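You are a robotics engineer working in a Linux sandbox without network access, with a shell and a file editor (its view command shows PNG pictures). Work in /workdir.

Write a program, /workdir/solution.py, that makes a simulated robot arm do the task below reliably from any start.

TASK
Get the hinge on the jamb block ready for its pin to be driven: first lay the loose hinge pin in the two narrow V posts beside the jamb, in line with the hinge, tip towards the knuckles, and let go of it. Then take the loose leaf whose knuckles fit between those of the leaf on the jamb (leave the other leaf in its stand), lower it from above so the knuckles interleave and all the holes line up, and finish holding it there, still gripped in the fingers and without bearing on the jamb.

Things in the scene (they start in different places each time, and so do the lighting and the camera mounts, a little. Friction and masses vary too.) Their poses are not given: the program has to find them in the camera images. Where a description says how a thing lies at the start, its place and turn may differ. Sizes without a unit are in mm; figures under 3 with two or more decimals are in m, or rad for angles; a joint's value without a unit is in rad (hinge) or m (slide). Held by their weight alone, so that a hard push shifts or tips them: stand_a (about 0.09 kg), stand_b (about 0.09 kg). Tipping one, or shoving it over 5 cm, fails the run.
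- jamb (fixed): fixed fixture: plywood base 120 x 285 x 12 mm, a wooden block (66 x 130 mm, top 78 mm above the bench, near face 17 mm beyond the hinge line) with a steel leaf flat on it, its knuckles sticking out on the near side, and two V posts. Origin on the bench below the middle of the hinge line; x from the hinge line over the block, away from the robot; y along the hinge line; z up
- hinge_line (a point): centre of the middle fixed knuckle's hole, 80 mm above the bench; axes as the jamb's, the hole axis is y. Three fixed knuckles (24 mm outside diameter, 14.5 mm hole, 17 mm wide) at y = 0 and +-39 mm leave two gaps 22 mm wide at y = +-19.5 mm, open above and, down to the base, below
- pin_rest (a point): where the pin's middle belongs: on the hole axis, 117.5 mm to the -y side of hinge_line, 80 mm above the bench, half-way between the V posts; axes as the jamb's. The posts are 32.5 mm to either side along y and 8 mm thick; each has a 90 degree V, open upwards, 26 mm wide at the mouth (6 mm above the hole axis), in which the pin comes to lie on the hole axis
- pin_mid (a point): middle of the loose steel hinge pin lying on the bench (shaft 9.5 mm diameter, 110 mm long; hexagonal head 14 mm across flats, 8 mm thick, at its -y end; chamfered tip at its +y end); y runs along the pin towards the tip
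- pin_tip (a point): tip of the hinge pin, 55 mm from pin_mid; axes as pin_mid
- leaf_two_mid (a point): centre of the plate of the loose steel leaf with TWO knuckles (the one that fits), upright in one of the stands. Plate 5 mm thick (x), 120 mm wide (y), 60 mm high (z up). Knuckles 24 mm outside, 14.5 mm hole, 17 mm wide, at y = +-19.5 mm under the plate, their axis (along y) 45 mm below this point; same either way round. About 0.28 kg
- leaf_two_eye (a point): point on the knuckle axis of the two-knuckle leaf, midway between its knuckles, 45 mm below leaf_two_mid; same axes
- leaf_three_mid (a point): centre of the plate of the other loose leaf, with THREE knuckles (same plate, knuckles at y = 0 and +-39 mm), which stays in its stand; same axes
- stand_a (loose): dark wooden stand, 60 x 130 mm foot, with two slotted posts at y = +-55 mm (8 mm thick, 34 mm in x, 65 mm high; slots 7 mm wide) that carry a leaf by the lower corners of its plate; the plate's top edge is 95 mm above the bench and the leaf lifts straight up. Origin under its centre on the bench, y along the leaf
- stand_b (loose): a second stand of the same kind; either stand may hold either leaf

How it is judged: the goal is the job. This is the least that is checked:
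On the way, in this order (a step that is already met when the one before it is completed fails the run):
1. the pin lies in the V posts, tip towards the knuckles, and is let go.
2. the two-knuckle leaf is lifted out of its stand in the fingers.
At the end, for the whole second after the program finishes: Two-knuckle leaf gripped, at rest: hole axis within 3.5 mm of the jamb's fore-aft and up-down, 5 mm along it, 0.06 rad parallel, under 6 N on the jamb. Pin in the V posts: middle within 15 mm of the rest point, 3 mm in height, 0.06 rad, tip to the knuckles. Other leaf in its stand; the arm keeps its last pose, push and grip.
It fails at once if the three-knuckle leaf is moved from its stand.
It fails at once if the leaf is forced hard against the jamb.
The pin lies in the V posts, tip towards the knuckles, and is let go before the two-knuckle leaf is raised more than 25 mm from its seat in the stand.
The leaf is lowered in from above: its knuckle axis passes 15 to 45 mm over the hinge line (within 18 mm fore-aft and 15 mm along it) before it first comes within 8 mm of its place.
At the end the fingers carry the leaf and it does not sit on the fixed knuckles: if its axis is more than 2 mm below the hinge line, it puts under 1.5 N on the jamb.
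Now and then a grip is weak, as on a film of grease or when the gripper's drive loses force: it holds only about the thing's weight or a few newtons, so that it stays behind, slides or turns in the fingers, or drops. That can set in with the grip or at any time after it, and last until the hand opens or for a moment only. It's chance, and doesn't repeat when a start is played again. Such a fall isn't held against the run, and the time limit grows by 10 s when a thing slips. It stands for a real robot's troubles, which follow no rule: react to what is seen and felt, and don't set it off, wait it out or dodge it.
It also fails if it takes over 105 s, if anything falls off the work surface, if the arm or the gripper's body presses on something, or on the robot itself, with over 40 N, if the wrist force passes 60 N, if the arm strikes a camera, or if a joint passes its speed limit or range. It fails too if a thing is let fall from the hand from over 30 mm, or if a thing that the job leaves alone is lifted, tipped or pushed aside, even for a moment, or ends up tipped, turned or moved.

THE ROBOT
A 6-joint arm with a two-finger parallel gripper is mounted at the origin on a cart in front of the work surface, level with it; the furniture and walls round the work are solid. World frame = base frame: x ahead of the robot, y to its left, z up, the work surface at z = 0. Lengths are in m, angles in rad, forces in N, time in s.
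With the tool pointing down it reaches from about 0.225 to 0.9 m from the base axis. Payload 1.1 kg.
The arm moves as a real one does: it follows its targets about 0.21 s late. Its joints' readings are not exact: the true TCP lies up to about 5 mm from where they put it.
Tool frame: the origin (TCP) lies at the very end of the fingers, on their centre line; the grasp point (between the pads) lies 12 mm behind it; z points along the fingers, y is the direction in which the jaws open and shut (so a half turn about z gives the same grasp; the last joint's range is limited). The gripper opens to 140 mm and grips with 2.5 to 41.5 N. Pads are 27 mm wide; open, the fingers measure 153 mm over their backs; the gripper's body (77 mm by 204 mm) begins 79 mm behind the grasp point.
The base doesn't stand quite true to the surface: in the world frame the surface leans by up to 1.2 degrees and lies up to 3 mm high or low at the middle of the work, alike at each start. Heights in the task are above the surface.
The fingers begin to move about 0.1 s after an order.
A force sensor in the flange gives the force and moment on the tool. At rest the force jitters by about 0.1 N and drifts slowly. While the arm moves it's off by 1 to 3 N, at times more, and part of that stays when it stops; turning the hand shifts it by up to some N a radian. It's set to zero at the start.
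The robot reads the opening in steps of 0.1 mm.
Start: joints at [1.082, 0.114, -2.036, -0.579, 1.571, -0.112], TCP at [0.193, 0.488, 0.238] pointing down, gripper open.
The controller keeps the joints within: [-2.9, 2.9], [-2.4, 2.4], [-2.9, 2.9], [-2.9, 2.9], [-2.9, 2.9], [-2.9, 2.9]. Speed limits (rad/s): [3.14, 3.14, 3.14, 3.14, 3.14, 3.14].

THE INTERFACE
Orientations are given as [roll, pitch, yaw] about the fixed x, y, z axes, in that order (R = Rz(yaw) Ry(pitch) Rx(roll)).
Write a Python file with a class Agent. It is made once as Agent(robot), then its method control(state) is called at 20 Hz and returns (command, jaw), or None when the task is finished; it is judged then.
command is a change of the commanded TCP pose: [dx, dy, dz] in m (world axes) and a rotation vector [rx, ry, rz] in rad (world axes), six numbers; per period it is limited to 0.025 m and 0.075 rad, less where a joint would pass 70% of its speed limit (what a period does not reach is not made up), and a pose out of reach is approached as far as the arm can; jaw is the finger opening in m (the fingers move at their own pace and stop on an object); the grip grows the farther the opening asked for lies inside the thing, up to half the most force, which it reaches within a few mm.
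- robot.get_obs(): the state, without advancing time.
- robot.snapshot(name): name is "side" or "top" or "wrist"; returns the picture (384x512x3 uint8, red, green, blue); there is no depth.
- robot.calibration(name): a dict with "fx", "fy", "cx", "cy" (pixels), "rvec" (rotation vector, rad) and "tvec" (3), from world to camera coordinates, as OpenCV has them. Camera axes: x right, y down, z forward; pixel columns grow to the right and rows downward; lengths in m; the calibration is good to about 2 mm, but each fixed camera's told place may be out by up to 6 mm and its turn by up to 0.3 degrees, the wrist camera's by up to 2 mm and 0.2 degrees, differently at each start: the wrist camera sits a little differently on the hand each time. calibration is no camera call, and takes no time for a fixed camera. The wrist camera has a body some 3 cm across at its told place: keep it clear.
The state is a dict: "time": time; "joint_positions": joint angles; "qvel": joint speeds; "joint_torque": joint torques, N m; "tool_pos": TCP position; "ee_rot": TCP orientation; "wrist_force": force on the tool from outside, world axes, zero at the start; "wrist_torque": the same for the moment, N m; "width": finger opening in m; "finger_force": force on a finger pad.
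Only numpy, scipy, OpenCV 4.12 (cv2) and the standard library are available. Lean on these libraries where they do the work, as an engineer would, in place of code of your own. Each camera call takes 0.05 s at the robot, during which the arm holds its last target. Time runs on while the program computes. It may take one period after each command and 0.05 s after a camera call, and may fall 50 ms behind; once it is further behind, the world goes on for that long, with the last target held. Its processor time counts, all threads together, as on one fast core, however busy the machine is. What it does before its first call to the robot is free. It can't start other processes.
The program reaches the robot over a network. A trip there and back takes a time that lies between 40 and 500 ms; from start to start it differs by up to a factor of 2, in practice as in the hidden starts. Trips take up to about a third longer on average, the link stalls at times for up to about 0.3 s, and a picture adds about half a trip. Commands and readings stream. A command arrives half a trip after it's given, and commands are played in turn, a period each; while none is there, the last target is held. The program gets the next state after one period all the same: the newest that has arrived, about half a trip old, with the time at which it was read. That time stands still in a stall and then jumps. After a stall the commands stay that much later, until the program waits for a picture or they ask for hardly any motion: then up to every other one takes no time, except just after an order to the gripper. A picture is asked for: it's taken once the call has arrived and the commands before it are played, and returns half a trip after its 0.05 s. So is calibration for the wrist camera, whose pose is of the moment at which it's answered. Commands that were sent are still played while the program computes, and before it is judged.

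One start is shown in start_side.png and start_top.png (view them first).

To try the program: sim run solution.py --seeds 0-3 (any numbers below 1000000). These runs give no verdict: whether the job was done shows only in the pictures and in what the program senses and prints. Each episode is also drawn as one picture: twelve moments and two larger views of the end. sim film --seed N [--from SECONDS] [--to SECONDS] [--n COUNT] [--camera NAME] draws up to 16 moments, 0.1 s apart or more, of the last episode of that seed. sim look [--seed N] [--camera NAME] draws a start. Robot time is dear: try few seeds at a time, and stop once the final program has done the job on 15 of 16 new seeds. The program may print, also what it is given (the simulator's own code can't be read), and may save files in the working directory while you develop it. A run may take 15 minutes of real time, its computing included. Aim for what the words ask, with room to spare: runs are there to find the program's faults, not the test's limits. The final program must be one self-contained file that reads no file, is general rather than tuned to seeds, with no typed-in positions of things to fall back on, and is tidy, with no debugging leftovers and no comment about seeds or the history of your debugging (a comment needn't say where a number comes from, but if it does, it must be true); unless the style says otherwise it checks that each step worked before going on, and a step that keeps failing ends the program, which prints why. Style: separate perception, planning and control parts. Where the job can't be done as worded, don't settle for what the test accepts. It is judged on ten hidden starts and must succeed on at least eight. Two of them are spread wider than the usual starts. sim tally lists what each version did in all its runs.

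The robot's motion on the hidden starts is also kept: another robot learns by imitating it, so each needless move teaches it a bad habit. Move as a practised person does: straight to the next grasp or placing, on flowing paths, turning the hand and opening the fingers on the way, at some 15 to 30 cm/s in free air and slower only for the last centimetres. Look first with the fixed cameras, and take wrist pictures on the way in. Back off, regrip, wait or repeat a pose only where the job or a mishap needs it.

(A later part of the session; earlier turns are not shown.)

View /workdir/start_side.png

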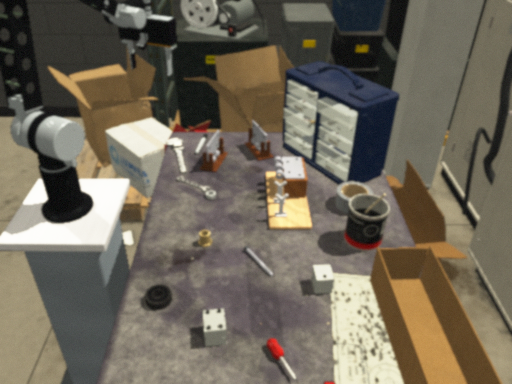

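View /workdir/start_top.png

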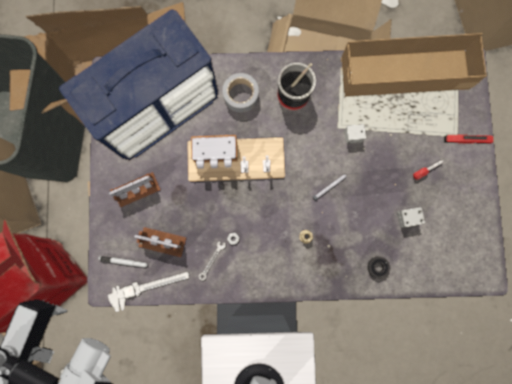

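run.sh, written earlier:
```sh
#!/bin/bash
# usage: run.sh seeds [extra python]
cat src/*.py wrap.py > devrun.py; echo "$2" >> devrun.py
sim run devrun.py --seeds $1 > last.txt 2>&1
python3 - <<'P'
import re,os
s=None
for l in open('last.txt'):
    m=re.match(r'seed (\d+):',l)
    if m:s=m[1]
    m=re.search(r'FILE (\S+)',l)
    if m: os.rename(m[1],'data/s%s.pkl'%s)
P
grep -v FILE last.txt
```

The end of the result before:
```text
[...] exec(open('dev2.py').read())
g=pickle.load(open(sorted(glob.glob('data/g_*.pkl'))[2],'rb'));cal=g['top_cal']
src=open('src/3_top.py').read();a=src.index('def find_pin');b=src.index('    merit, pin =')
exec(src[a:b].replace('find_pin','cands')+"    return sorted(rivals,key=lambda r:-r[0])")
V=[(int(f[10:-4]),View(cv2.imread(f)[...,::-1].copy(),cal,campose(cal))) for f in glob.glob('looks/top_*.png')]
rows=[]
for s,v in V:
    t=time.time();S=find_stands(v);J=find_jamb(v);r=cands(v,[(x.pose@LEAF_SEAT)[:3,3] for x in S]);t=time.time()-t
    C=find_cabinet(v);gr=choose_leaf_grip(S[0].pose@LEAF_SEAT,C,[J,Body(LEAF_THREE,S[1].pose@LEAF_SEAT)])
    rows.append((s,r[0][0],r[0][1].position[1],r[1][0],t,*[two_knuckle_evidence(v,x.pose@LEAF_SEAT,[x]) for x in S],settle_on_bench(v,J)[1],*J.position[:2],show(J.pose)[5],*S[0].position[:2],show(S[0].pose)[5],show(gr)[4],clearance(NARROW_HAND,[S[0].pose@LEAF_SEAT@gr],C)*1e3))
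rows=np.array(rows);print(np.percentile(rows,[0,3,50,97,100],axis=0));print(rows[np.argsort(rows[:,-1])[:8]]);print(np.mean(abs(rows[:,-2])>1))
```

```bash
cd /workdir; python3 - <<'E'
def sub(f,a,b):
    s=open(f).read();assert a in s,(f,a);open(f,'w').write(s.replace(a,b))
f='src/4_wrist.py'
sub(f,"grid(shifts, shifts, span(0.008, 0.008), about_z","grid(shifts, shifts, about_z")
s=open(f).read();a=s.index('def measure_pin');b=s.index('def measure_jamb')
open(f,'w').write(s[:a]+'''def measure_pin(view, pin, jamb):
    """The pin lying under the hand, tried both ways round and with a dark and a lit head."""
    def fit(pose, head_start):
        fits = [measure(view, Body(model, pose), [jamb], 0.021, (0.01, 0.01, 0.0015, 0.002, 0.002, 0.05))
                for model in (PIN, PIN_LIT)]
        best, support = max(fits, key=lambda fit: fit[1])
        return head_start + fits[0][1] + fits[1][1] + 0.2 * head_evidence(view, best.pose), support, best.pose

    _, support, pose = max(fit(pin.pose, 0.06), fit(end_for_end(pin).pose, 0), key=lambda rival: rival[0])
    if support < 0.65:
        raise Mishap("it is not under the hand")
    return pin.at(pose)


'''+s[b:])
sub(f,"doubt, (0.01, 0.01, 0.01, 0.01, 0.01, 0.03))","doubt, (0.01, 0.01, 0.005, 0.01, 0.01, 0.03))")
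sub(f,"0.015, (0.01, 0.01, 0.01, 0.003, 0.003, 0.05))","0.015, (0.01, 0.01, 0.004, 0.003, 0.003, 0.05))")
E
cat > t14.py <<'E'
exec(open('dev2.py').read())
def wv(d,n):
  p=d['pics'][n['pic']];return WristView(p['im'],d['wrist'],inv(n['tool'])@n['cam'],n['tool'],p['obs']['width'])
for f in sorted(glob.glob('data/s[0-9]*.pkl')):
  d=pickle.load(open(f,'rb'))
  tp=d['pics'][0];tv=View(tp['im'],d['top'],campose(d['top']));j=find_jamb(tv);S=find_stands(tv);pin=find_pin(tv,j,S)
  N={}
  for n in d['notes']: N.setdefault(n['name'],n)
  n=N['pin'];v=wv(d,n);o=[f[5:]]
  for b in (pin,end_for_end(pin)): o.append(show(inv(n['pin'])@measure_pin(v,b,j).pose)[[0,1,2,5]].round(1))
  if 'posts' in N:
    n=N['posts'];J=measure_jamb(wv(d,n),j,Body(PIN,n['pin']),.018);o+=['J',show(inv(n['jamb'])@J.pose)[[0,1,2,5]].round(1),((J.position-j.position)*1e3).round(1)]
    if 'leaf' in N:
      n=N['leaf'];st,l=measure_leaf_in_stand(wv(d,n),S[0].at(frame(J.position-j.position)@S[0].pose));o+=['L',show(inv(n['leaf'])@l.pose)[[0,1,2,5]].round(1)]
  print(*o)
E
python3 t14.py
cat > t9.py <<'E'
exec(open('dev2.py').read())
g=pickle.load(open(sorted(glob.glob('data/g_*.pkl'))[2],'rb'));cal=g['top_cal']
src=open('src/3_top.py').read();a=src.index('def find_pin');b=src.index('    merit, pin =')
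exec(src[a:b].replace('find_pin','cands')+"    return sorted(rivals,key=lambda r:-r[0])")
rows=[]
for f in glob.glob('looks/top_*.png'):
    s=int(f[10:-4]);v=View(cv2.imread(f)[...,::-1].copy(),cal,campose(cal))
    t=time.time();S=find_stands(v);J=find_jamb(v);r=cands(v,J,S);t=time.time()-t
    rows.append((s,r[0][0],r[0][1].position[1],r[0][0]-r[1][0],abs(head_evidence(v,r[0][1].pose)),t,*[two_knuckle_evidence(v,x.pose@LEAF_SEAT,[x]) for x in S],settle_on_bench(v,J)[1],*J.position[:2],show(J.pose)[5],*S[0].position[:2],show(S[0].pose)[5]))
rows=np.array(rows);print(np.percentile(rows,[0,3,50,97,100],axis=0));print(rows[np.argsort(rows[:,3])[:5]])
E
python3 t9.py
```

View /workdir/pics/film_25_204.png

```text
s0.pkl [-0.  -0.1 -0.9  0.1] [-0.  -0.1 -0.9  0.1] J [-0.1  0.1  0.   0. ] [-7.5 -1.3  1.2] L [ 0.  -0.1  0.3 -0. ]
s1.pkl [ 0.1  0.3  0.9 -0.1] [ 0.1  0.3  0.9 -0.1] J [-0.   0.1  0.1  0. ] [ 1.5 -9.6  0.9] L [-0.  -0.4 -0.4 -0. ]
s156.pkl [-0.   0.1  0.2 -0.1] [-0.   0.1  0.2 -0.1] J [-0. -0. -0.  0.] [-4.3  6.8  1.8] L [ 0.  -0.   0.1 -0. ]
s165.pkl [ 0.  -0.   0.2 -0. ] [ 0.  -0.   0.2 -0. ] J [-0. -0. -0.  0.] [-1.6  0.3  1. ] L [ 0.   0.   0.1 -0. ]
s169.pkl [ 0.   0.2 -0.3  0.1] [ 0.   0.2 -0.3  0.1] J [-0.  -0.2  0.  -0. ] [ 0.1 -4.5  1. ] L [ 0. -0.  0. -0.]
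s2.pkl [-0.2 -0.3  3.3  0.1] [-0.2 -0.3  3.3  0.1] J [ 0.5  0.3 -1.1 -0.3] [-9.4 -2.2  1.2] L [-0.4  1.5 -6.   0. ]
s200.pkl [-0.   0.  -0.1 -0.1] [-0.   0.  -0.1 -0.1] J [ 0.  0. -0. -0.] [-0.1  5.3  0.8] L [-0. -0. -0. -0.]
s201.pkl [-0.   0.   0.1 -0. ] [-0.   0.   0.1 -0. ] J [ 0.  -0.  -0.1 -0. ] [-2.3 -5.7  0.8] L [ 0. -0.  0. -0.]
s202.pkl [ 0.1  0.2 -1.9 -0. ] [ 0.1  0.2 -1.9 -0. ] J [ 0.2  0.1 -0.3 -0.1] [-7.5  0.5  1.4] L [-0.   0.   0.1 -0. ]
s203.pkl [  0.6  10.2 -16.6   0. ] [  0.6  10.2 -16.6   0. ]
s204.pkl [ 0.   0.4 -0.7 -0. ] [ 0.   0.4 -0.7 -0. ] J [ 0.   0.  -0.1 -0. ] [-9.1  2.6  1.8] L [ 0.   0.   0.1 -0. ]
s205.pkl [-0. -0. -0. -0.] [-0. -0. -0. -0.] J [-0.  -0.1 -0.   0. ] [-3.2 -2.1  0.8] L [-0.  0.  0. -0.]
s3.pkl [ 0.1  0.4 -1.1  0. ] [ 0.1  0.4 -1.1  0. ] J [ 0.   0.1  0.2 -0. ] [-3.5  4.3  1.7] L [ 0.  -0.2  0.1 -0. ]
s31.pkl [ 0.1  0.2 -0.6  0.1] [ 0.1  0.2 -0.6  0.1] J [ 0.1  0.1 -0.1 -0. ] [-9.8 -3.1  0.9] L [-0.  -0.  -0.1 -0. ]
s36.pkl [0. 0. 0. 0.] [0. 0. 0. 0.] J [-0.  0.  0.  0.] [0.4 0.4 1.1] L [ 0.   0.1  0.1 -0. ]
s37.pkl [-0.1  0.  -0.2 -0.6] [-0.1  0.  -0.2 -0.6] J [ 0.6  0.5 -0.8 -0.3] [-8.4 -3.3  0.3] L [ 0.2 -0.9  3.1 -0. ]
s71.pkl [ 0.   0.   0.2 -0. ] [ 0.   0.   0.2 -0. ] J [-0. -0. -0.  0.] [ 0.3 -4.4  0.6] L [ 0.  0.  0. -0.]
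[[ 10.     1.05  -0.4    0.15   0.02   0.38   0.73  -1.21   0.64   0.45  -0.11 -16.46   0.39   0.13 -38.18]
 [ 14.77   1.09  -0.36   0.19   0.04   0.38   0.76  -1.12   0.68   0.47  -0.06 -15.28   0.4    0.15 -32.58]
 [ 89.5    1.19  -0.27   0.31   0.21   0.41   0.94  -0.95   0.78   0.57   0.02  -1.96   0.51   0.27  -3.75]
 [164.23   1.31  -0.16   0.59   0.42   0.44   1.14  -0.79   0.83   0.66   0.14  11.71   0.6    0.4   27.87]
 [169.     1.32  -0.13   0.86   0.52   0.47   1.2   -0.7    0.85   0.69   0.16  13.46   0.66   0.42  37.73]]
[[151.     1.19  -0.2    0.15   0.19   0.47   0.93  -1.06   0.77   0.62   0.06   4.18   0.51   0.28  27.78]
 [118.     1.06  -0.14   0.16   0.24   0.41   0.78  -0.98   0.83   0.5    0.16 -10.73   0.53   0.41  -2.12]
 [ 43.     1.09  -0.27   0.18   0.42   0.42   1.02  -0.94   0.82   0.55  -0.02   9.68   0.48   0.16   1.29]
 [ 88.     1.14  -0.27   0.18   0.13   0.39   0.95  -0.85   0.81   0.54  -0.04   2.83   0.55   0.15 -19.58]
 [124.     1.12  -0.17   0.19   0.3    0.42   0.85  -0.95   0.76   0.6   -0.03   6.44   0.42   0.26  18.56]]
```

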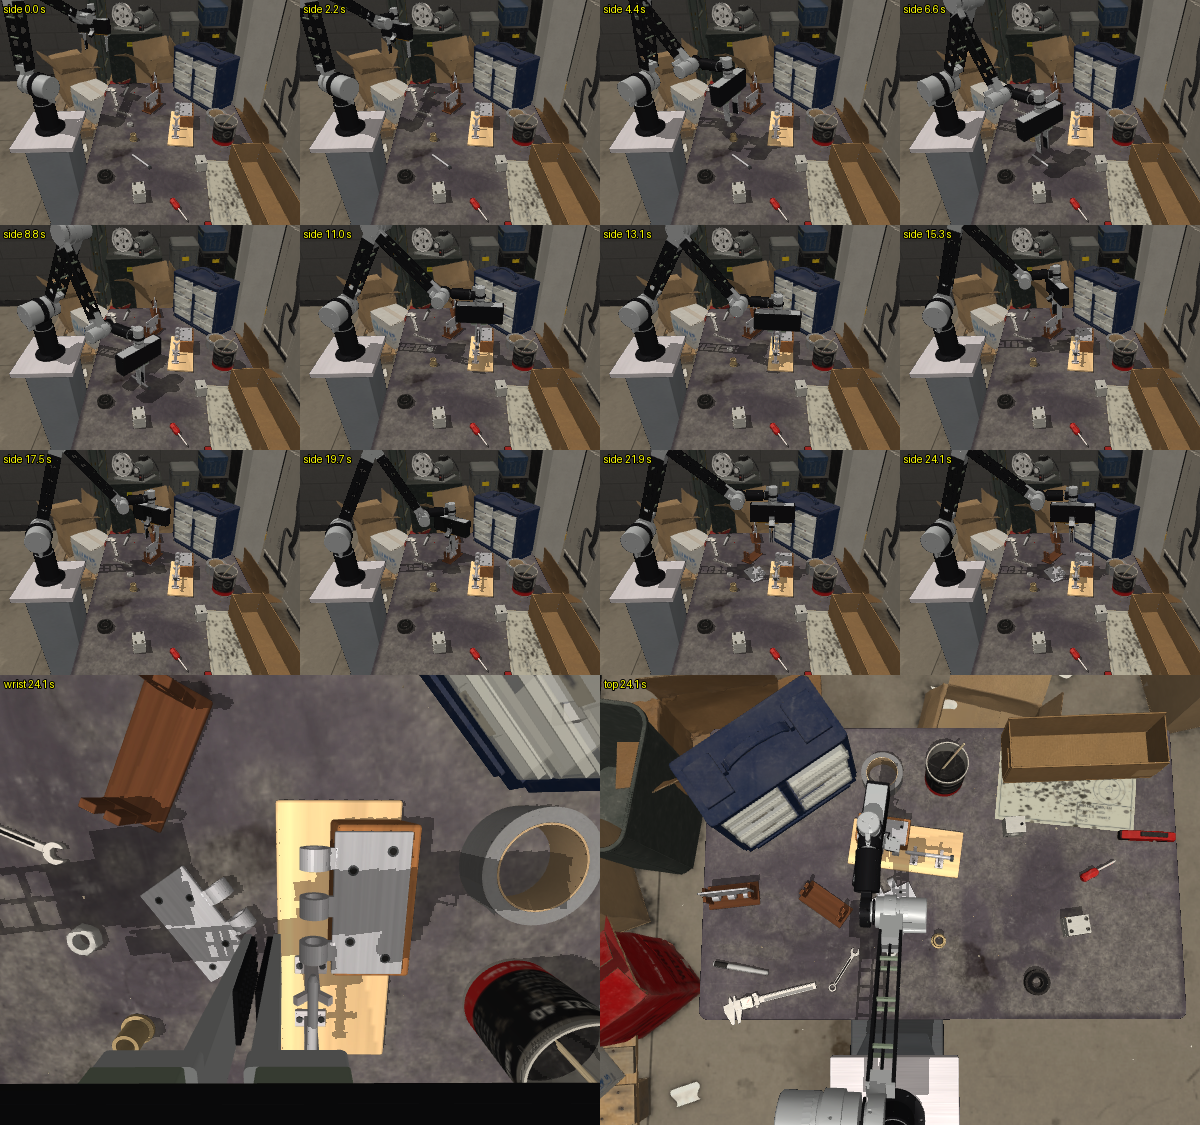

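```bash
cd /workdir; python3 - <<'E'
def sub(f,a,b):
    s=open(f).read();assert a in s,(f,a);open(f,'w').write(s.replace(a,b))
f='src/6_ctl.py'
sub(f,'''        yield from self.persist("leaf", self.leaf_step)
''','''        return (yield from self.persist("leaf", self.leaf_step))
''')
sub(f,"        yield from self.insert_leaf()","        return (yield from self.insert_leaf())")
sub(f,'''                if not bearing:
                    return
''','''                if not bearing:
                    return error[:3] + (0, 0, aim)
''')
sub(f,'''        """Carry the leaf so high that it clears everything even if it slides, look, lower it in and true it up."""
''','''        """Carry the leaf so high that it clears everything even if it slides, look, lower it in and true it up.

        Returns where its knuckle axis is seen to end up, from the hinge line."""
''')
sub(f,'''            yield from Job(self.arm).run()
            print("Done: the pin lies in the posts and the leaf is held in line with the hinge.")
''','''            x, y, z = (yield from Job(self.arm).run()) / MM
            print(f"Done: the pin lies in the posts and the leaf is held at the hinge, off by {x:.1f} mm fore-aft, "
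                  f"{y:.1f} mm along it and {z:.1f} mm in height.")
''')
E
cat src/*.py > solution.py; awk 'length>120{print FILENAME":"FNR": "length}' src/*.py; python3 -m pyflakes solution.py 2>&1 | head; python3 - <<'E'
import re,ast
s=open('solution.py').read();t=ast.parse(s)
names=set()
for n in ast.walk(t):
    if isinstance(n,(ast.FunctionDef,ast.ClassDef)): names.add(n.name)
    if isinstance(n,ast.Name): names.add(n.id)
    if isinstance(n,ast.Attribute) and isinstance(n.ctx,ast.Store): names.add(n.attr)
print([n for n in names if len(re.findall(r'\b'+n+r'\b',s))<2])
E
./run.sh 203 "PROBE=1"
```

```text
src/1_models.py:101: 127
src/2_fit.py:127: 121
src/3_top.py:70: 127
src/3_top.py:146: 122
src/3_top.py:153: 123
src/4_wrist.py:59: 125
src/5_plan.py:37: 127
src/5_plan.py:92: 121
src/5_plan.py:104: 122
src/6_ctl.py:77: 122
src/6_ctl.py:216: 121
['int', 'CREEP', 'Exception', 'enumerate', 'next', 'Agent', 'slice', 'control']
seed 203: ran (34.58 s, 1.09 s of it while the program computed)
  peaks (forces smoothed over 0.04 s; joint_speed as a share of its limit): {'wrist_N': 6.32, 'joint_speed': 0.53}
  printed:
    0.8 top pin=[ 451.2 -334.     0.4   -1.1   -0.7   97.9] head=0.13 q 0.62 0.60
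    leafgrip [536.1 416.8  20.4] [  0.   0. -10. 180.   0.  90.] gap 33
    6.4 pin pin=[ 447.1 -342.2    0.2   -1.1   -0.7   97.7] d=[-7.6  5.1 -0.1] head=-0.3 mount=[  82.4   18.9 -175.2] q 0.72 0.83
       lower dF 1.3 short 0.0
    12.8 posts jamb=[557.8 129.8   0.1   0.7   0.4  -7.5] s=0.92 d=[ 0.1  0.2  0.5 -1.2] err=[-0.4 10.9 39.3 -1.3 -0.2 -0.4] lag=[-0.   0.3 -0.7] Fz=-0.62 q 0.82 0.92
       lower dF 1.2 short 0.0
    18.9 check ok=1.0 q
    20.0 leaf stand=[537.2 403.9   3.1   0.6   0.   20.2] rel=[ 0.   0.2 65.1 -0.  -0.1 -0.1] q 0.96 0.91
       lower dF 1.5 short 0.0
    25.6 hinge jamb=[559.2 127.6  -0.3   0.7   0.4  -7.6] s=0.89 d=[-0.  -0.3  1.  -0. ] err=[-32.1   3.   62.9  -0.    0.1   0.2] lag=[-0.   0.7 -0.5] Fz=-2.94 q 0.91 0.89
       lower dF 1.8 short 0.0
    28.8 hinge jamb=[559.1 128.    0.3   0.8   0.3  -7.5] s=0.91 d=[ 0.  -0.2 -0.4 -0.1] err=[ 0.2 -0.1 -1.  -0.2  0.1 -0. ] lag=[-0.   0.4 -0.8] Fz=-3.27 q 0.91 0.91
       lower dF 0.3 short 0.0
    30.5 hinge jamb=[559.2 128.    0.4   0.8   0.2  -7.5] s=0.9 d=[ 0.  -0.2 -0.1  0.4] err=[-0.1  0.3 -0.3  0.3  0.1  0. ] lag=[-0.   0.3 -0.9] Fz=-3.68 q 0.92 0.90
    Done: the pin lies in the posts and the leaf is held at the hinge, off by -0.1 mm fore-aft, 0.3 mm along it and -0.3 mm in height.
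    probe: contact after 2.6 mm
seed 203 drawn, picture: /workdir/pics/film_27_203.png
1 run
```

```bash
cd /workdir; python3 - <<'E'
def sub(f,a,b):
    f='src/'+f;s=open(f).read();assert a in s,(f,a);open(f,'w').write(s.replace(a,b))
sub('1_models.py',"(12, 16.5)), STEEL), (box((-6.5","(12, 16.5)), STEEL),\n                  (box((-6.5")
sub('2_fit.py',"        nudged = [view.project(apply(body.pose @ frame(*np.split(axis, 2)), edges.points)) for axis in np.eye(6) * nudge]","        nudged = [view.project(apply(body.pose @ frame(*np.split(axis, 2)), edges.points))\n                  for axis in np.eye(6) * nudge]")
sub('3_top.py',"((-34, 86), (-202, 82), 1), ((-12","((-34, 86), (-202, 82), 1),\n               ((-12")
sub('3_top.py','"""The loose pin: a bright, colourless bar of the right size that, unlike a pen or a tool, has nothing on its ends."""','"""The loose pin: a bright, colourless bar of the right size that, unlike a pen, has nothing on its ends."""')
sub('3_top.py',"        ridge = light - np.maximum(np.maximum(chart.shifted(light, 11 * across), chart.shifted(light, -11 * across)), -0.3)","        beside = np.maximum(chart.shifted(light, 11 * across), chart.shifted(light, -11 * across))\n        ridge = light - np.maximum(beside, -0.3)")
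sub('4_wrist.py',"    stand, _ = measure(view, stand, [Body(LEAF_TWO, stand.pose @ LEAF_SEAT)], 0.015, (0.01","    seated = Body(LEAF_TWO, stand.pose @ LEAF_SEAT)\n    stand, _ = measure(view, stand, [seated], 0.015, (0.01")
sub('5_plan.py',"FAST, BRISK, SLOW = 0.28, 0.16, 0.05    # m/s\nGENTLE, CREEP = 0.03, 0.006             # m/s, between the knuckles and when feeling for them","FAST, BRISK, SLOW = 0.28, 0.16, 0.05    # m/s\nGENTLE = 0.03                           # m/s, between the knuckles")
sub('5_plan.py',"    durations = np.maximum(norm(change[:, :3], axis=1) / [speed for _, speed in legs], norm(change[:, 3:], axis=1) / TURN_RATE)","    durations = np.maximum(norm(change[:, :3], axis=1) / [speed for _, speed in legs],\n                           norm(change[:, 3:], axis=1) / TURN_RATE)")
sub('5_plan.py',"with the hand the way round that is in the wrist's range and turns least in all.","with the hand the way round that the wrist reaches with least turning.")
sub('5_plan.py',"The hand pose for gripping the pin the way round the hand is now, moved along the pin if the jamb is in the way.","The grasp on the pin, the way round the hand is now, moved along the pin if the jamb is in the way.")
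sub('6_ctl.py',"Close the fingers until they press firmly on something that wide; after a weak grip, open them and try anew.","Close the fingers until they press firmly on something that wide; after a weak grip, try once more.")
sub('6_ctl.py',"""        if (yield from arm.lower(approach(hand_for(raised(self.jamb.pose @ PIN_REST, 2.5 * MM), self.in_hand)))) > 0.015:""","""        release = hand_for(raised(self.jamb.pose @ PIN_REST, 2.5 * MM), self.in_hand)
        if (yield from arm.lower(approach(release))) > 0.015:""")
E
cat src/*.py > solution.py; awk 'length>120{print FILENAME":"FNR": "length}' src/*.py; sim run solution.py --seeds 300-303
```

```text
seed 300: ran (27.48 s, 1.07 s of it while the program computed)
  peaks (forces smoothed over 0.04 s; joint_speed as a share of its limit): {'wrist_N': 5.82, 'joint_speed': 0.33}
  printed:
    Done: the pin lies in the posts and the leaf is held at the hinge, off by 0.3 mm fore-aft, -0.1 mm along it and 0.6 mm in height.
seed 301: ran (29.32 s, 1.07 s of it while the program computed)
  peaks (forces smoothed over 0.04 s; joint_speed as a share of its limit): {'wrist_N': 5.68, 'joint_speed': 0.46}
  printed:
    Done: the pin lies in the posts and the leaf is held at the hinge, off by -0.2 mm fore-aft, 0.2 mm along it and 0.4 mm in height.
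seed 302: ran (28.67 s, 1.07 s of it while the program computed)
  peaks (forces smoothed over 0.04 s; joint_speed as a share of its limit): {'wrist_N': 5.84, 'joint_speed': 0.29}
  printed:
    Done: the pin lies in the posts and the leaf is held at the hinge, off by 1.0 mm fore-aft, -0.1 mm along it and 0.6 mm in height.
seed 303: ran (27.17 s, 1.07 s of it while the program computed)
  peaks (forces smoothed over 0.04 s; joint_speed as a share of its limit): {'wrist_N': 5.98, 'joint_speed': 0.27}
  printed:
    Done: the pin lies in the posts and the leaf is held at the hinge, off by 0.7 mm fore-aft, 0.2 mm along it and -0.3 mm in height.
seed 300 drawn, picture: /workdir/pics/film_31_300.png
seed 301 drawn, picture: /workdir/pics/film_31_301.png
seed 302 drawn, picture: /workdir/pics/film_31_302.png
seed 303 drawn, picture: /workdir/pics/film_31_303.png
4 run
```

```bash
cd /workdir; cat > ends.py <<'E'
import sys,glob,cv2,numpy as np,os
rows=[]
for s in sys.argv[1:]:
    f=max(glob.glob(f'pics/film_*_{s}.png'),key=os.path.getmtime);im=cv2.imread(f)[675:].copy();cv2.putText(im,s,(500,30),0,1,(0,255,255),2);rows.append(im)
if len(rows)%2: rows.append(rows[0]*0)
cv2.imwrite('a.png',np.vstack([np.hstack(rows[i:i+2]) for i in range(0,len(rows),2)]))
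E
python3 ends.py 300 301 302 303
```

View /workdir/a.png

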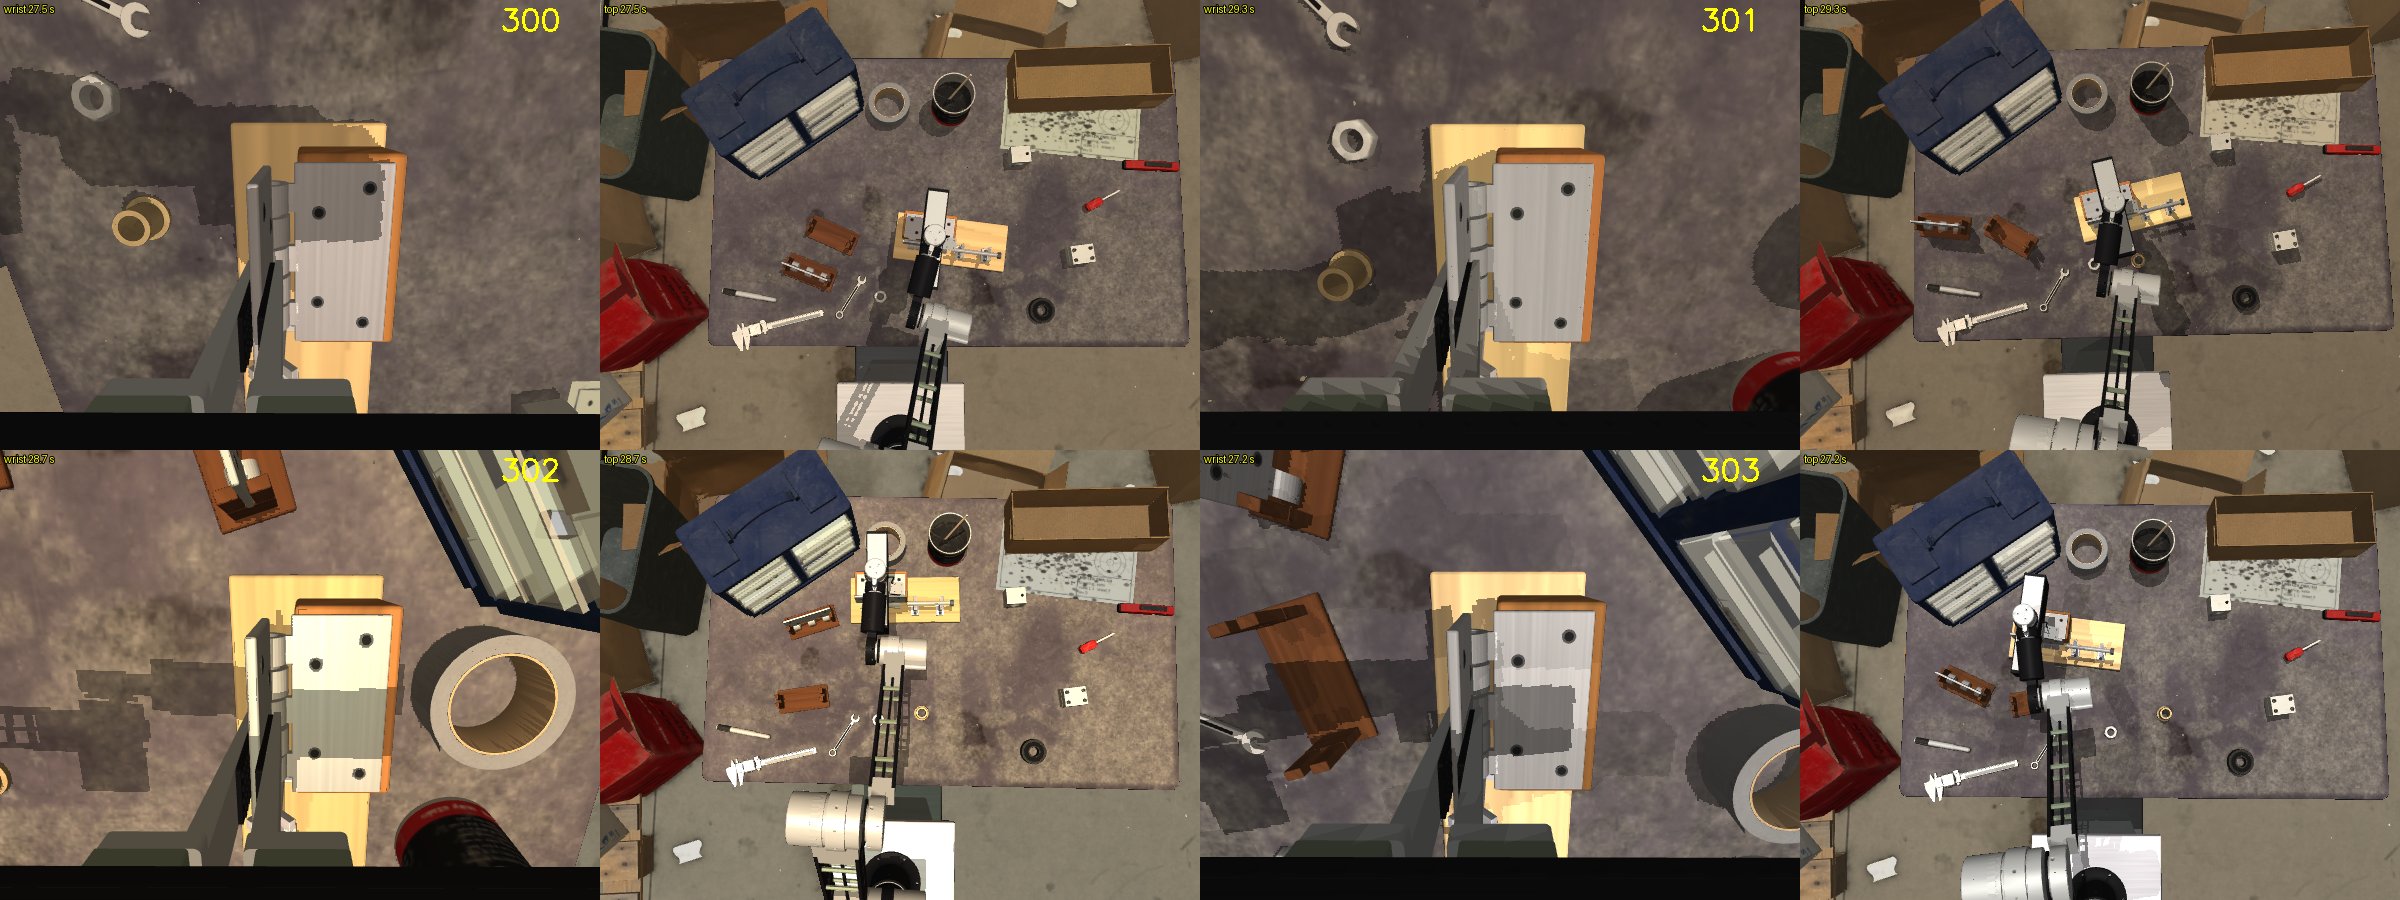

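```bash
cd /workdir; sim run solution.py --seeds 304-307 | grep -v drawn; python3 ends.py 304 305 306 307; sim tally | tail -2
```

View /workdir/a.png

```text
seed 304: ran (25.82 s, 1.11 s of it while the program computed)
  peaks (forces smoothed over 0.04 s; joint_speed as a share of its limit): {'wrist_N': 4.51, 'joint_speed': 0.45}
  printed:
    Done: the pin lies in the posts and the leaf is held at the hinge, off by 0.0 mm fore-aft, -0.1 mm along it and -0.2 mm in height.
seed 305: ran (27.68 s, 1.01 s of it while the program computed)
  peaks (forces smoothed over 0.04 s; joint_speed as a share of its limit): {'wrist_N': 3.75, 'joint_speed': 0.49}
  printed:
    Done: the pin lies in the posts and the leaf is held at the hinge, off by 0.1 mm fore-aft, -0.2 mm along it and 0.4 mm in height.
seed 306: stopped at 16.47 s: the arm or the gripper's body pressed on something with over 40 N (gripper body/arm wrist3 on parts_organizer_c55) (16.47 s, 0.93 s of it while the program computed)
  peaks (forces smoothed over 0.04 s; joint_speed as a share of its limit): {'wrist_N': 41.75, 'joint_speed': 0.48}
seed 307: ran (26.71 s, 1.1 s of it while the program computed)
  peaks (forces smoothed over 0.04 s; joint_speed as a share of its limit): {'wrist_N': 4.06, 'joint_speed': 0.31}
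  printed:
    Done: the pin lies in the posts and the leaf is held at the hinge, off by -0.2 mm fore-aft, 0.2 mm along it and 0.6 mm in height.
4 run
version 13, devrun.py: 1 runs, on seeds 203; peak wrist force 6 N, highest fall 0 mm, largest shift of a thing to be left alone 2 mm
version 14, solution.py as it stands: 8 runs, on seeds 300-307; peak wrist force 42 N, highest fall 1 mm, largest shift of a thing to be left alone 2 mm
```

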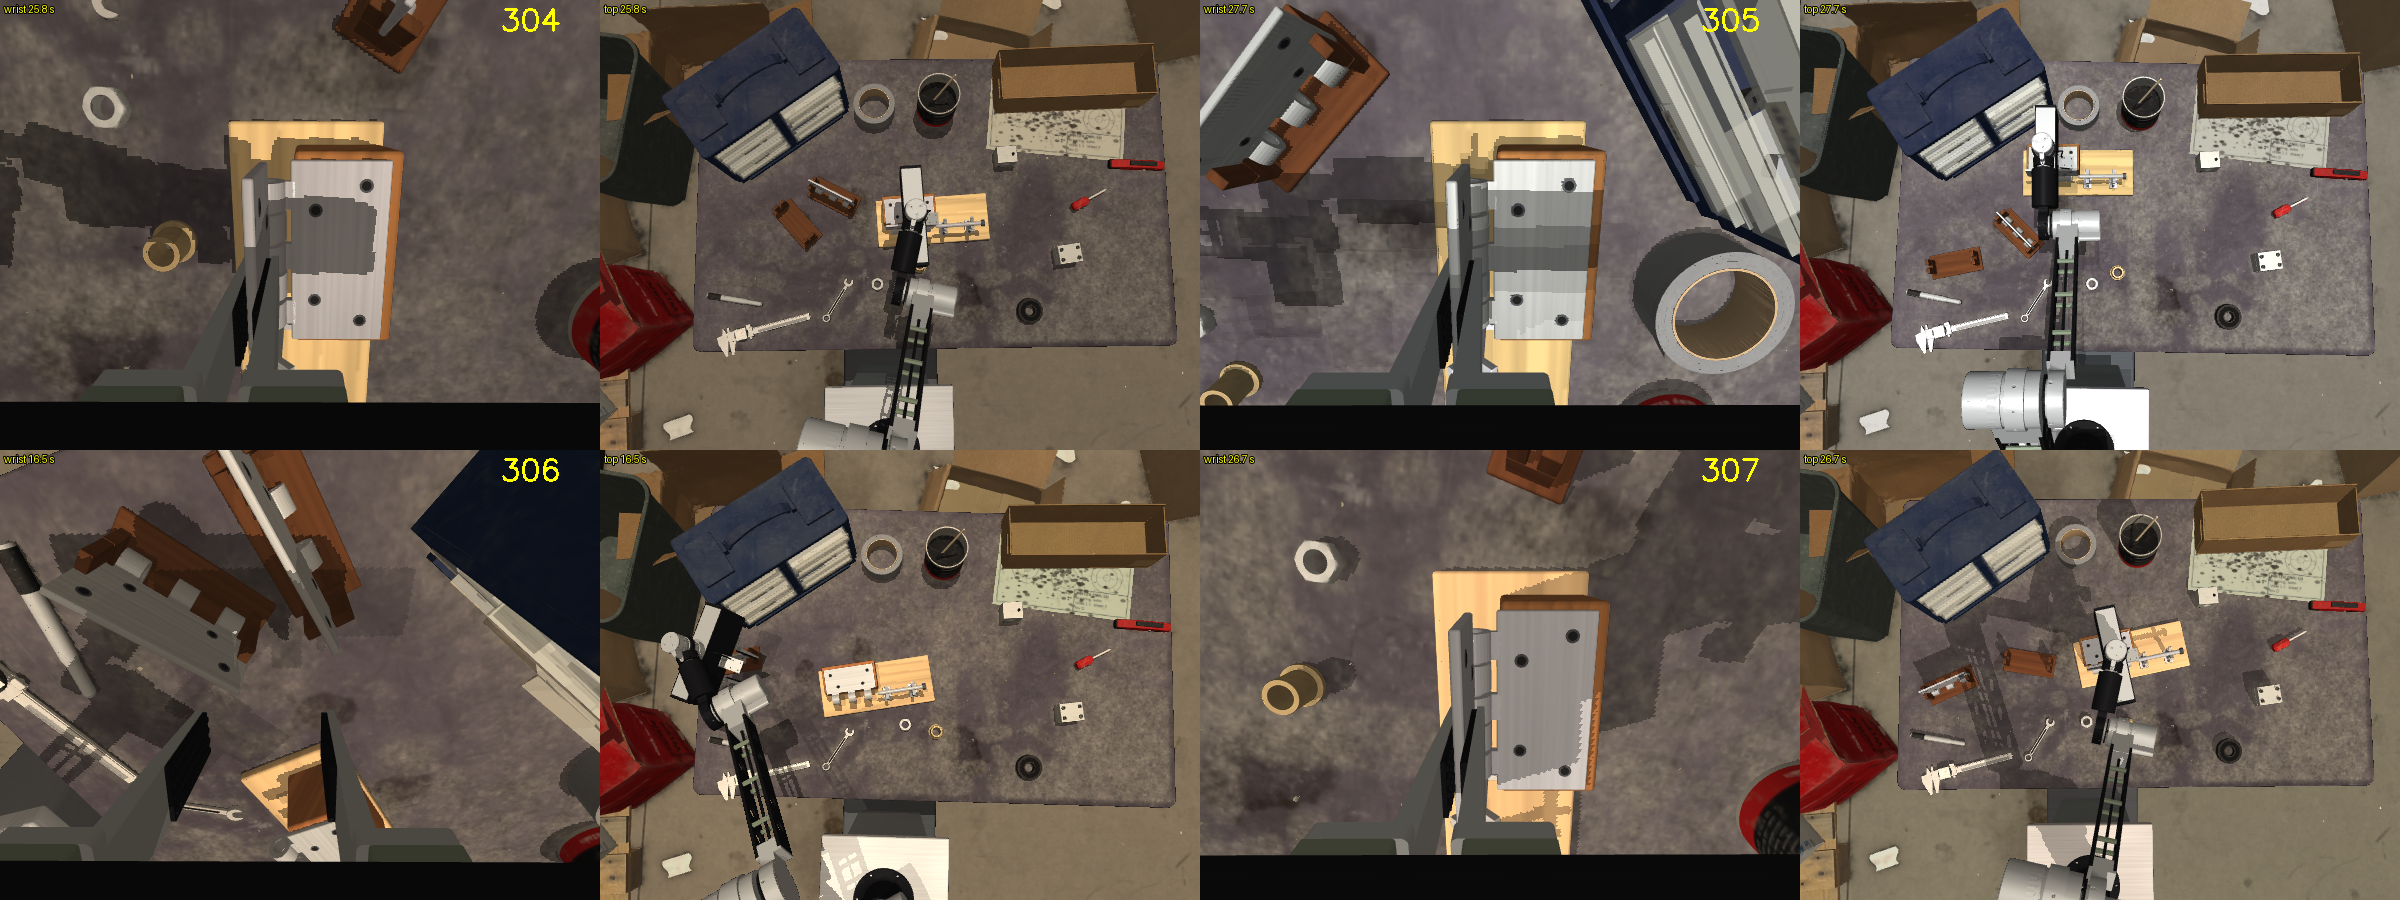

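```bash
cd /workdir; sim look --seed 306 --camera top; ls -t pics | head -3; ls looks | head -3
```

```text
picture: /workdir/pics/look_162.png
look_162.png
film_35_307.png
film_35_306.png
top_10.png
top_100.png
top_101.png
```

```bash
cd /workdir; cp pics/look_162.png looks/top_306.png; cat > t15.py <<'E'
exec(open('dev2.py').read())
import sys
g=pickle.load(open(sorted(glob.glob('data/g_*.pkl'))[2],'rb'));cal=g['top_cal']
SC={}
for f in glob.glob('looks/top_*.png'):
    s=int(f[10:-4]);v=View(cv2.imread(f)[...,::-1].copy(),cal,campose(cal))
    S=find_stands(v);J=find_jamb(v);P=find_pin(v,J,S);C=find_cabinet(v)
    SC[s]=(J.pose,[x.pose for x in S],P.pose,C[0].model.points)
pickle.dump(SC,open('data/scenes.pkl','wb'))
E
python3 t15.py
cat > t16.py <<'E'
exec(open('dev2.py').read())
import sys
SC=pickle.load(open('data/scenes.pkl','rb'));rows=[]
def scene(s):
    J,S,P,C=SC[s];h=ConvexHull(C[:,:2]);fp=cv2.boxPoints(cv2.minAreaRect(np.float32(C[:,:2]/MM)))
    return Body(JAMB,J),S,Body(PIN,P),[Body(Model([(np.array([(x,y,z) for x,y in fp for z in (0,290.)]),BLACK)],8*MM),np.eye(4))],fp
if __name__=='__main__':
  for s in sorted(SC):
    J,S,P,C,fp=scene(s);L=S[0]@LEAF_SEAT
    try: g=choose_leaf_grip(L,C,[J,Body(LEAF_THREE,S[1]@LEAF_SEAT)])
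    except Mishap: print(s,'no room');continue
    H=hand_model(max(g.opening,.06),BODY_AND_CAMERA);cl=lambda st,legs:clearance(H,smooth_path(st,legs),C)*1e3
    a=J.pose@PIN_REST@PIN_GRIP;over=raised(L@g.pose,LOOK_HEIGHT);t=time.process_time()
    l1=transfer(a,over,C);o2=hand_for(leaf_place(J,.062)@frame((-.03,0,0)),inv(g.pose));l2=lift_off(L@g.pose)+transfer(L@g.pose,o2,C,o2[2,3]+.016);t=time.process_time()-t
    fin=hand_for(leaf_place(J),inv(g.pose))
    rows.append((s,*show(g.pose)[3:5],g.width*1e3,cl(a,l1),cl(over,approach(L@g.pose)),cl(L@g.pose,l2),cl(o2,approach(fin)),len(smooth_path(a,l1)),len(smooth_path(L@g.pose,l2)),t))
  rows=np.array(rows);print(rows[np.argsort(rows[:,4:8].min(1))[:22]]);print(np.percentile(rows,[50,100],axis=0))
  print(np.array([scene(s)[4].ravel() for s in SC]).std(0),scene(306)[4],show(SC[306][1][0]))
E
python3 t16.py
```

```bash
cd /workdir; sim film --seed 306 --from 14.5 --to 16.5 --n 6 --camera top
```

```text
[[163.   180.    28.65   5.   -10.74  18.52   0.05  79.21  60.    64.     0.04]
 [101.   180.    20.05   5.    -6.78  24.61   4.25  33.35  58.    64.     0.04]
 [133.   180.    20.05   5.    -5.62  20.74   5.99  61.35  53.    60.     0.03]
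 [306.   180.    20.05   5.    -5.59  25.63   8.9  115.37  53.    60.     0.03]
 [ 79.   180.    28.65   5.    -5.36  21.76   4.08  38.84  53.    59.     0.03]
 [ 78.   180.     0.     5.    -3.69  16.77   4.9   81.69  55.    62.     0.04]
 [ 10.   180.    11.46   5.    -2.25  20.43   4.86  81.69  61.    65.     0.03]
 [ 22.   180.    20.05   5.    -2.16  19.84   8.67  65.94  57.    63.     0.03]
 [107.   180.    20.05   5.    -0.59  16.3   10.69  73.5   52.    60.     0.03]
 [ 44.   180.    28.65   5.     0.12  16.66  10.38 101.16  46.    56.     0.03]
 [ 36.   180.    37.24   5.     4.15  29.83  11.08   5.26  47.    48.     0.02]
 [ 66.   180.    28.65   5.     8.95  20.39  14.23  37.65  62.    63.     0.03]
 [118.   180.    11.46   5.     9.03  18.9   12.49  70.62  48.    51.     0.03]
 [ 30.   180.     0.     5.     9.47  20.94  17.11  73.4   63.    66.     0.03]
 [ 27.   180.    11.46   5.    11.32  27.22  16.97  20.85  48.    51.     0.02]
 [ 72.   180.     0.     5.    12.59  12.59  12.42  63.66  43.    46.     0.01]
 [ 67.   180.    20.05   5.    12.73  24.38  12.99  93.81  54.    56.     0.01]
 [136.   180.    28.65   5.    13.61  23.99  16.74  65.7   48.    51.     0.01]
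 [ 92.   180.     0.     5.    13.91  13.84  13.83 157.81  48.    51.     0.01]
 [142.   180.    20.05   5.    14.03  19.33  16.23  89.32  54.    57.     0.01]
 [117.   180.     0.     5.    14.63  14.56  14.55 133.13  46.    49.     0.01]
 [ 81.   180.   -11.46   5.    15.56  16.06  15.11 189.06  47.    53.     0.01]]
[[ 90.   180.     0.     5.    45.41  46.33  45.22  95.39  47.    51.     0.01]
 [306.   180.    37.24 120.   141.76 161.93 129.62 213.09  63.    66.     0.04]]
[11.71 11.47 11.88 10.9  13.07 12.23 13.55 12.4 ] [[637.76 366.66]
 [815.52  84.39]
 [953.55 171.31]
 [775.79 453.58]] [558.62 402.27   2.16   0.66   0.14   8.17]
```

```text
picture: /workdir/pics/part_2_306.png
```

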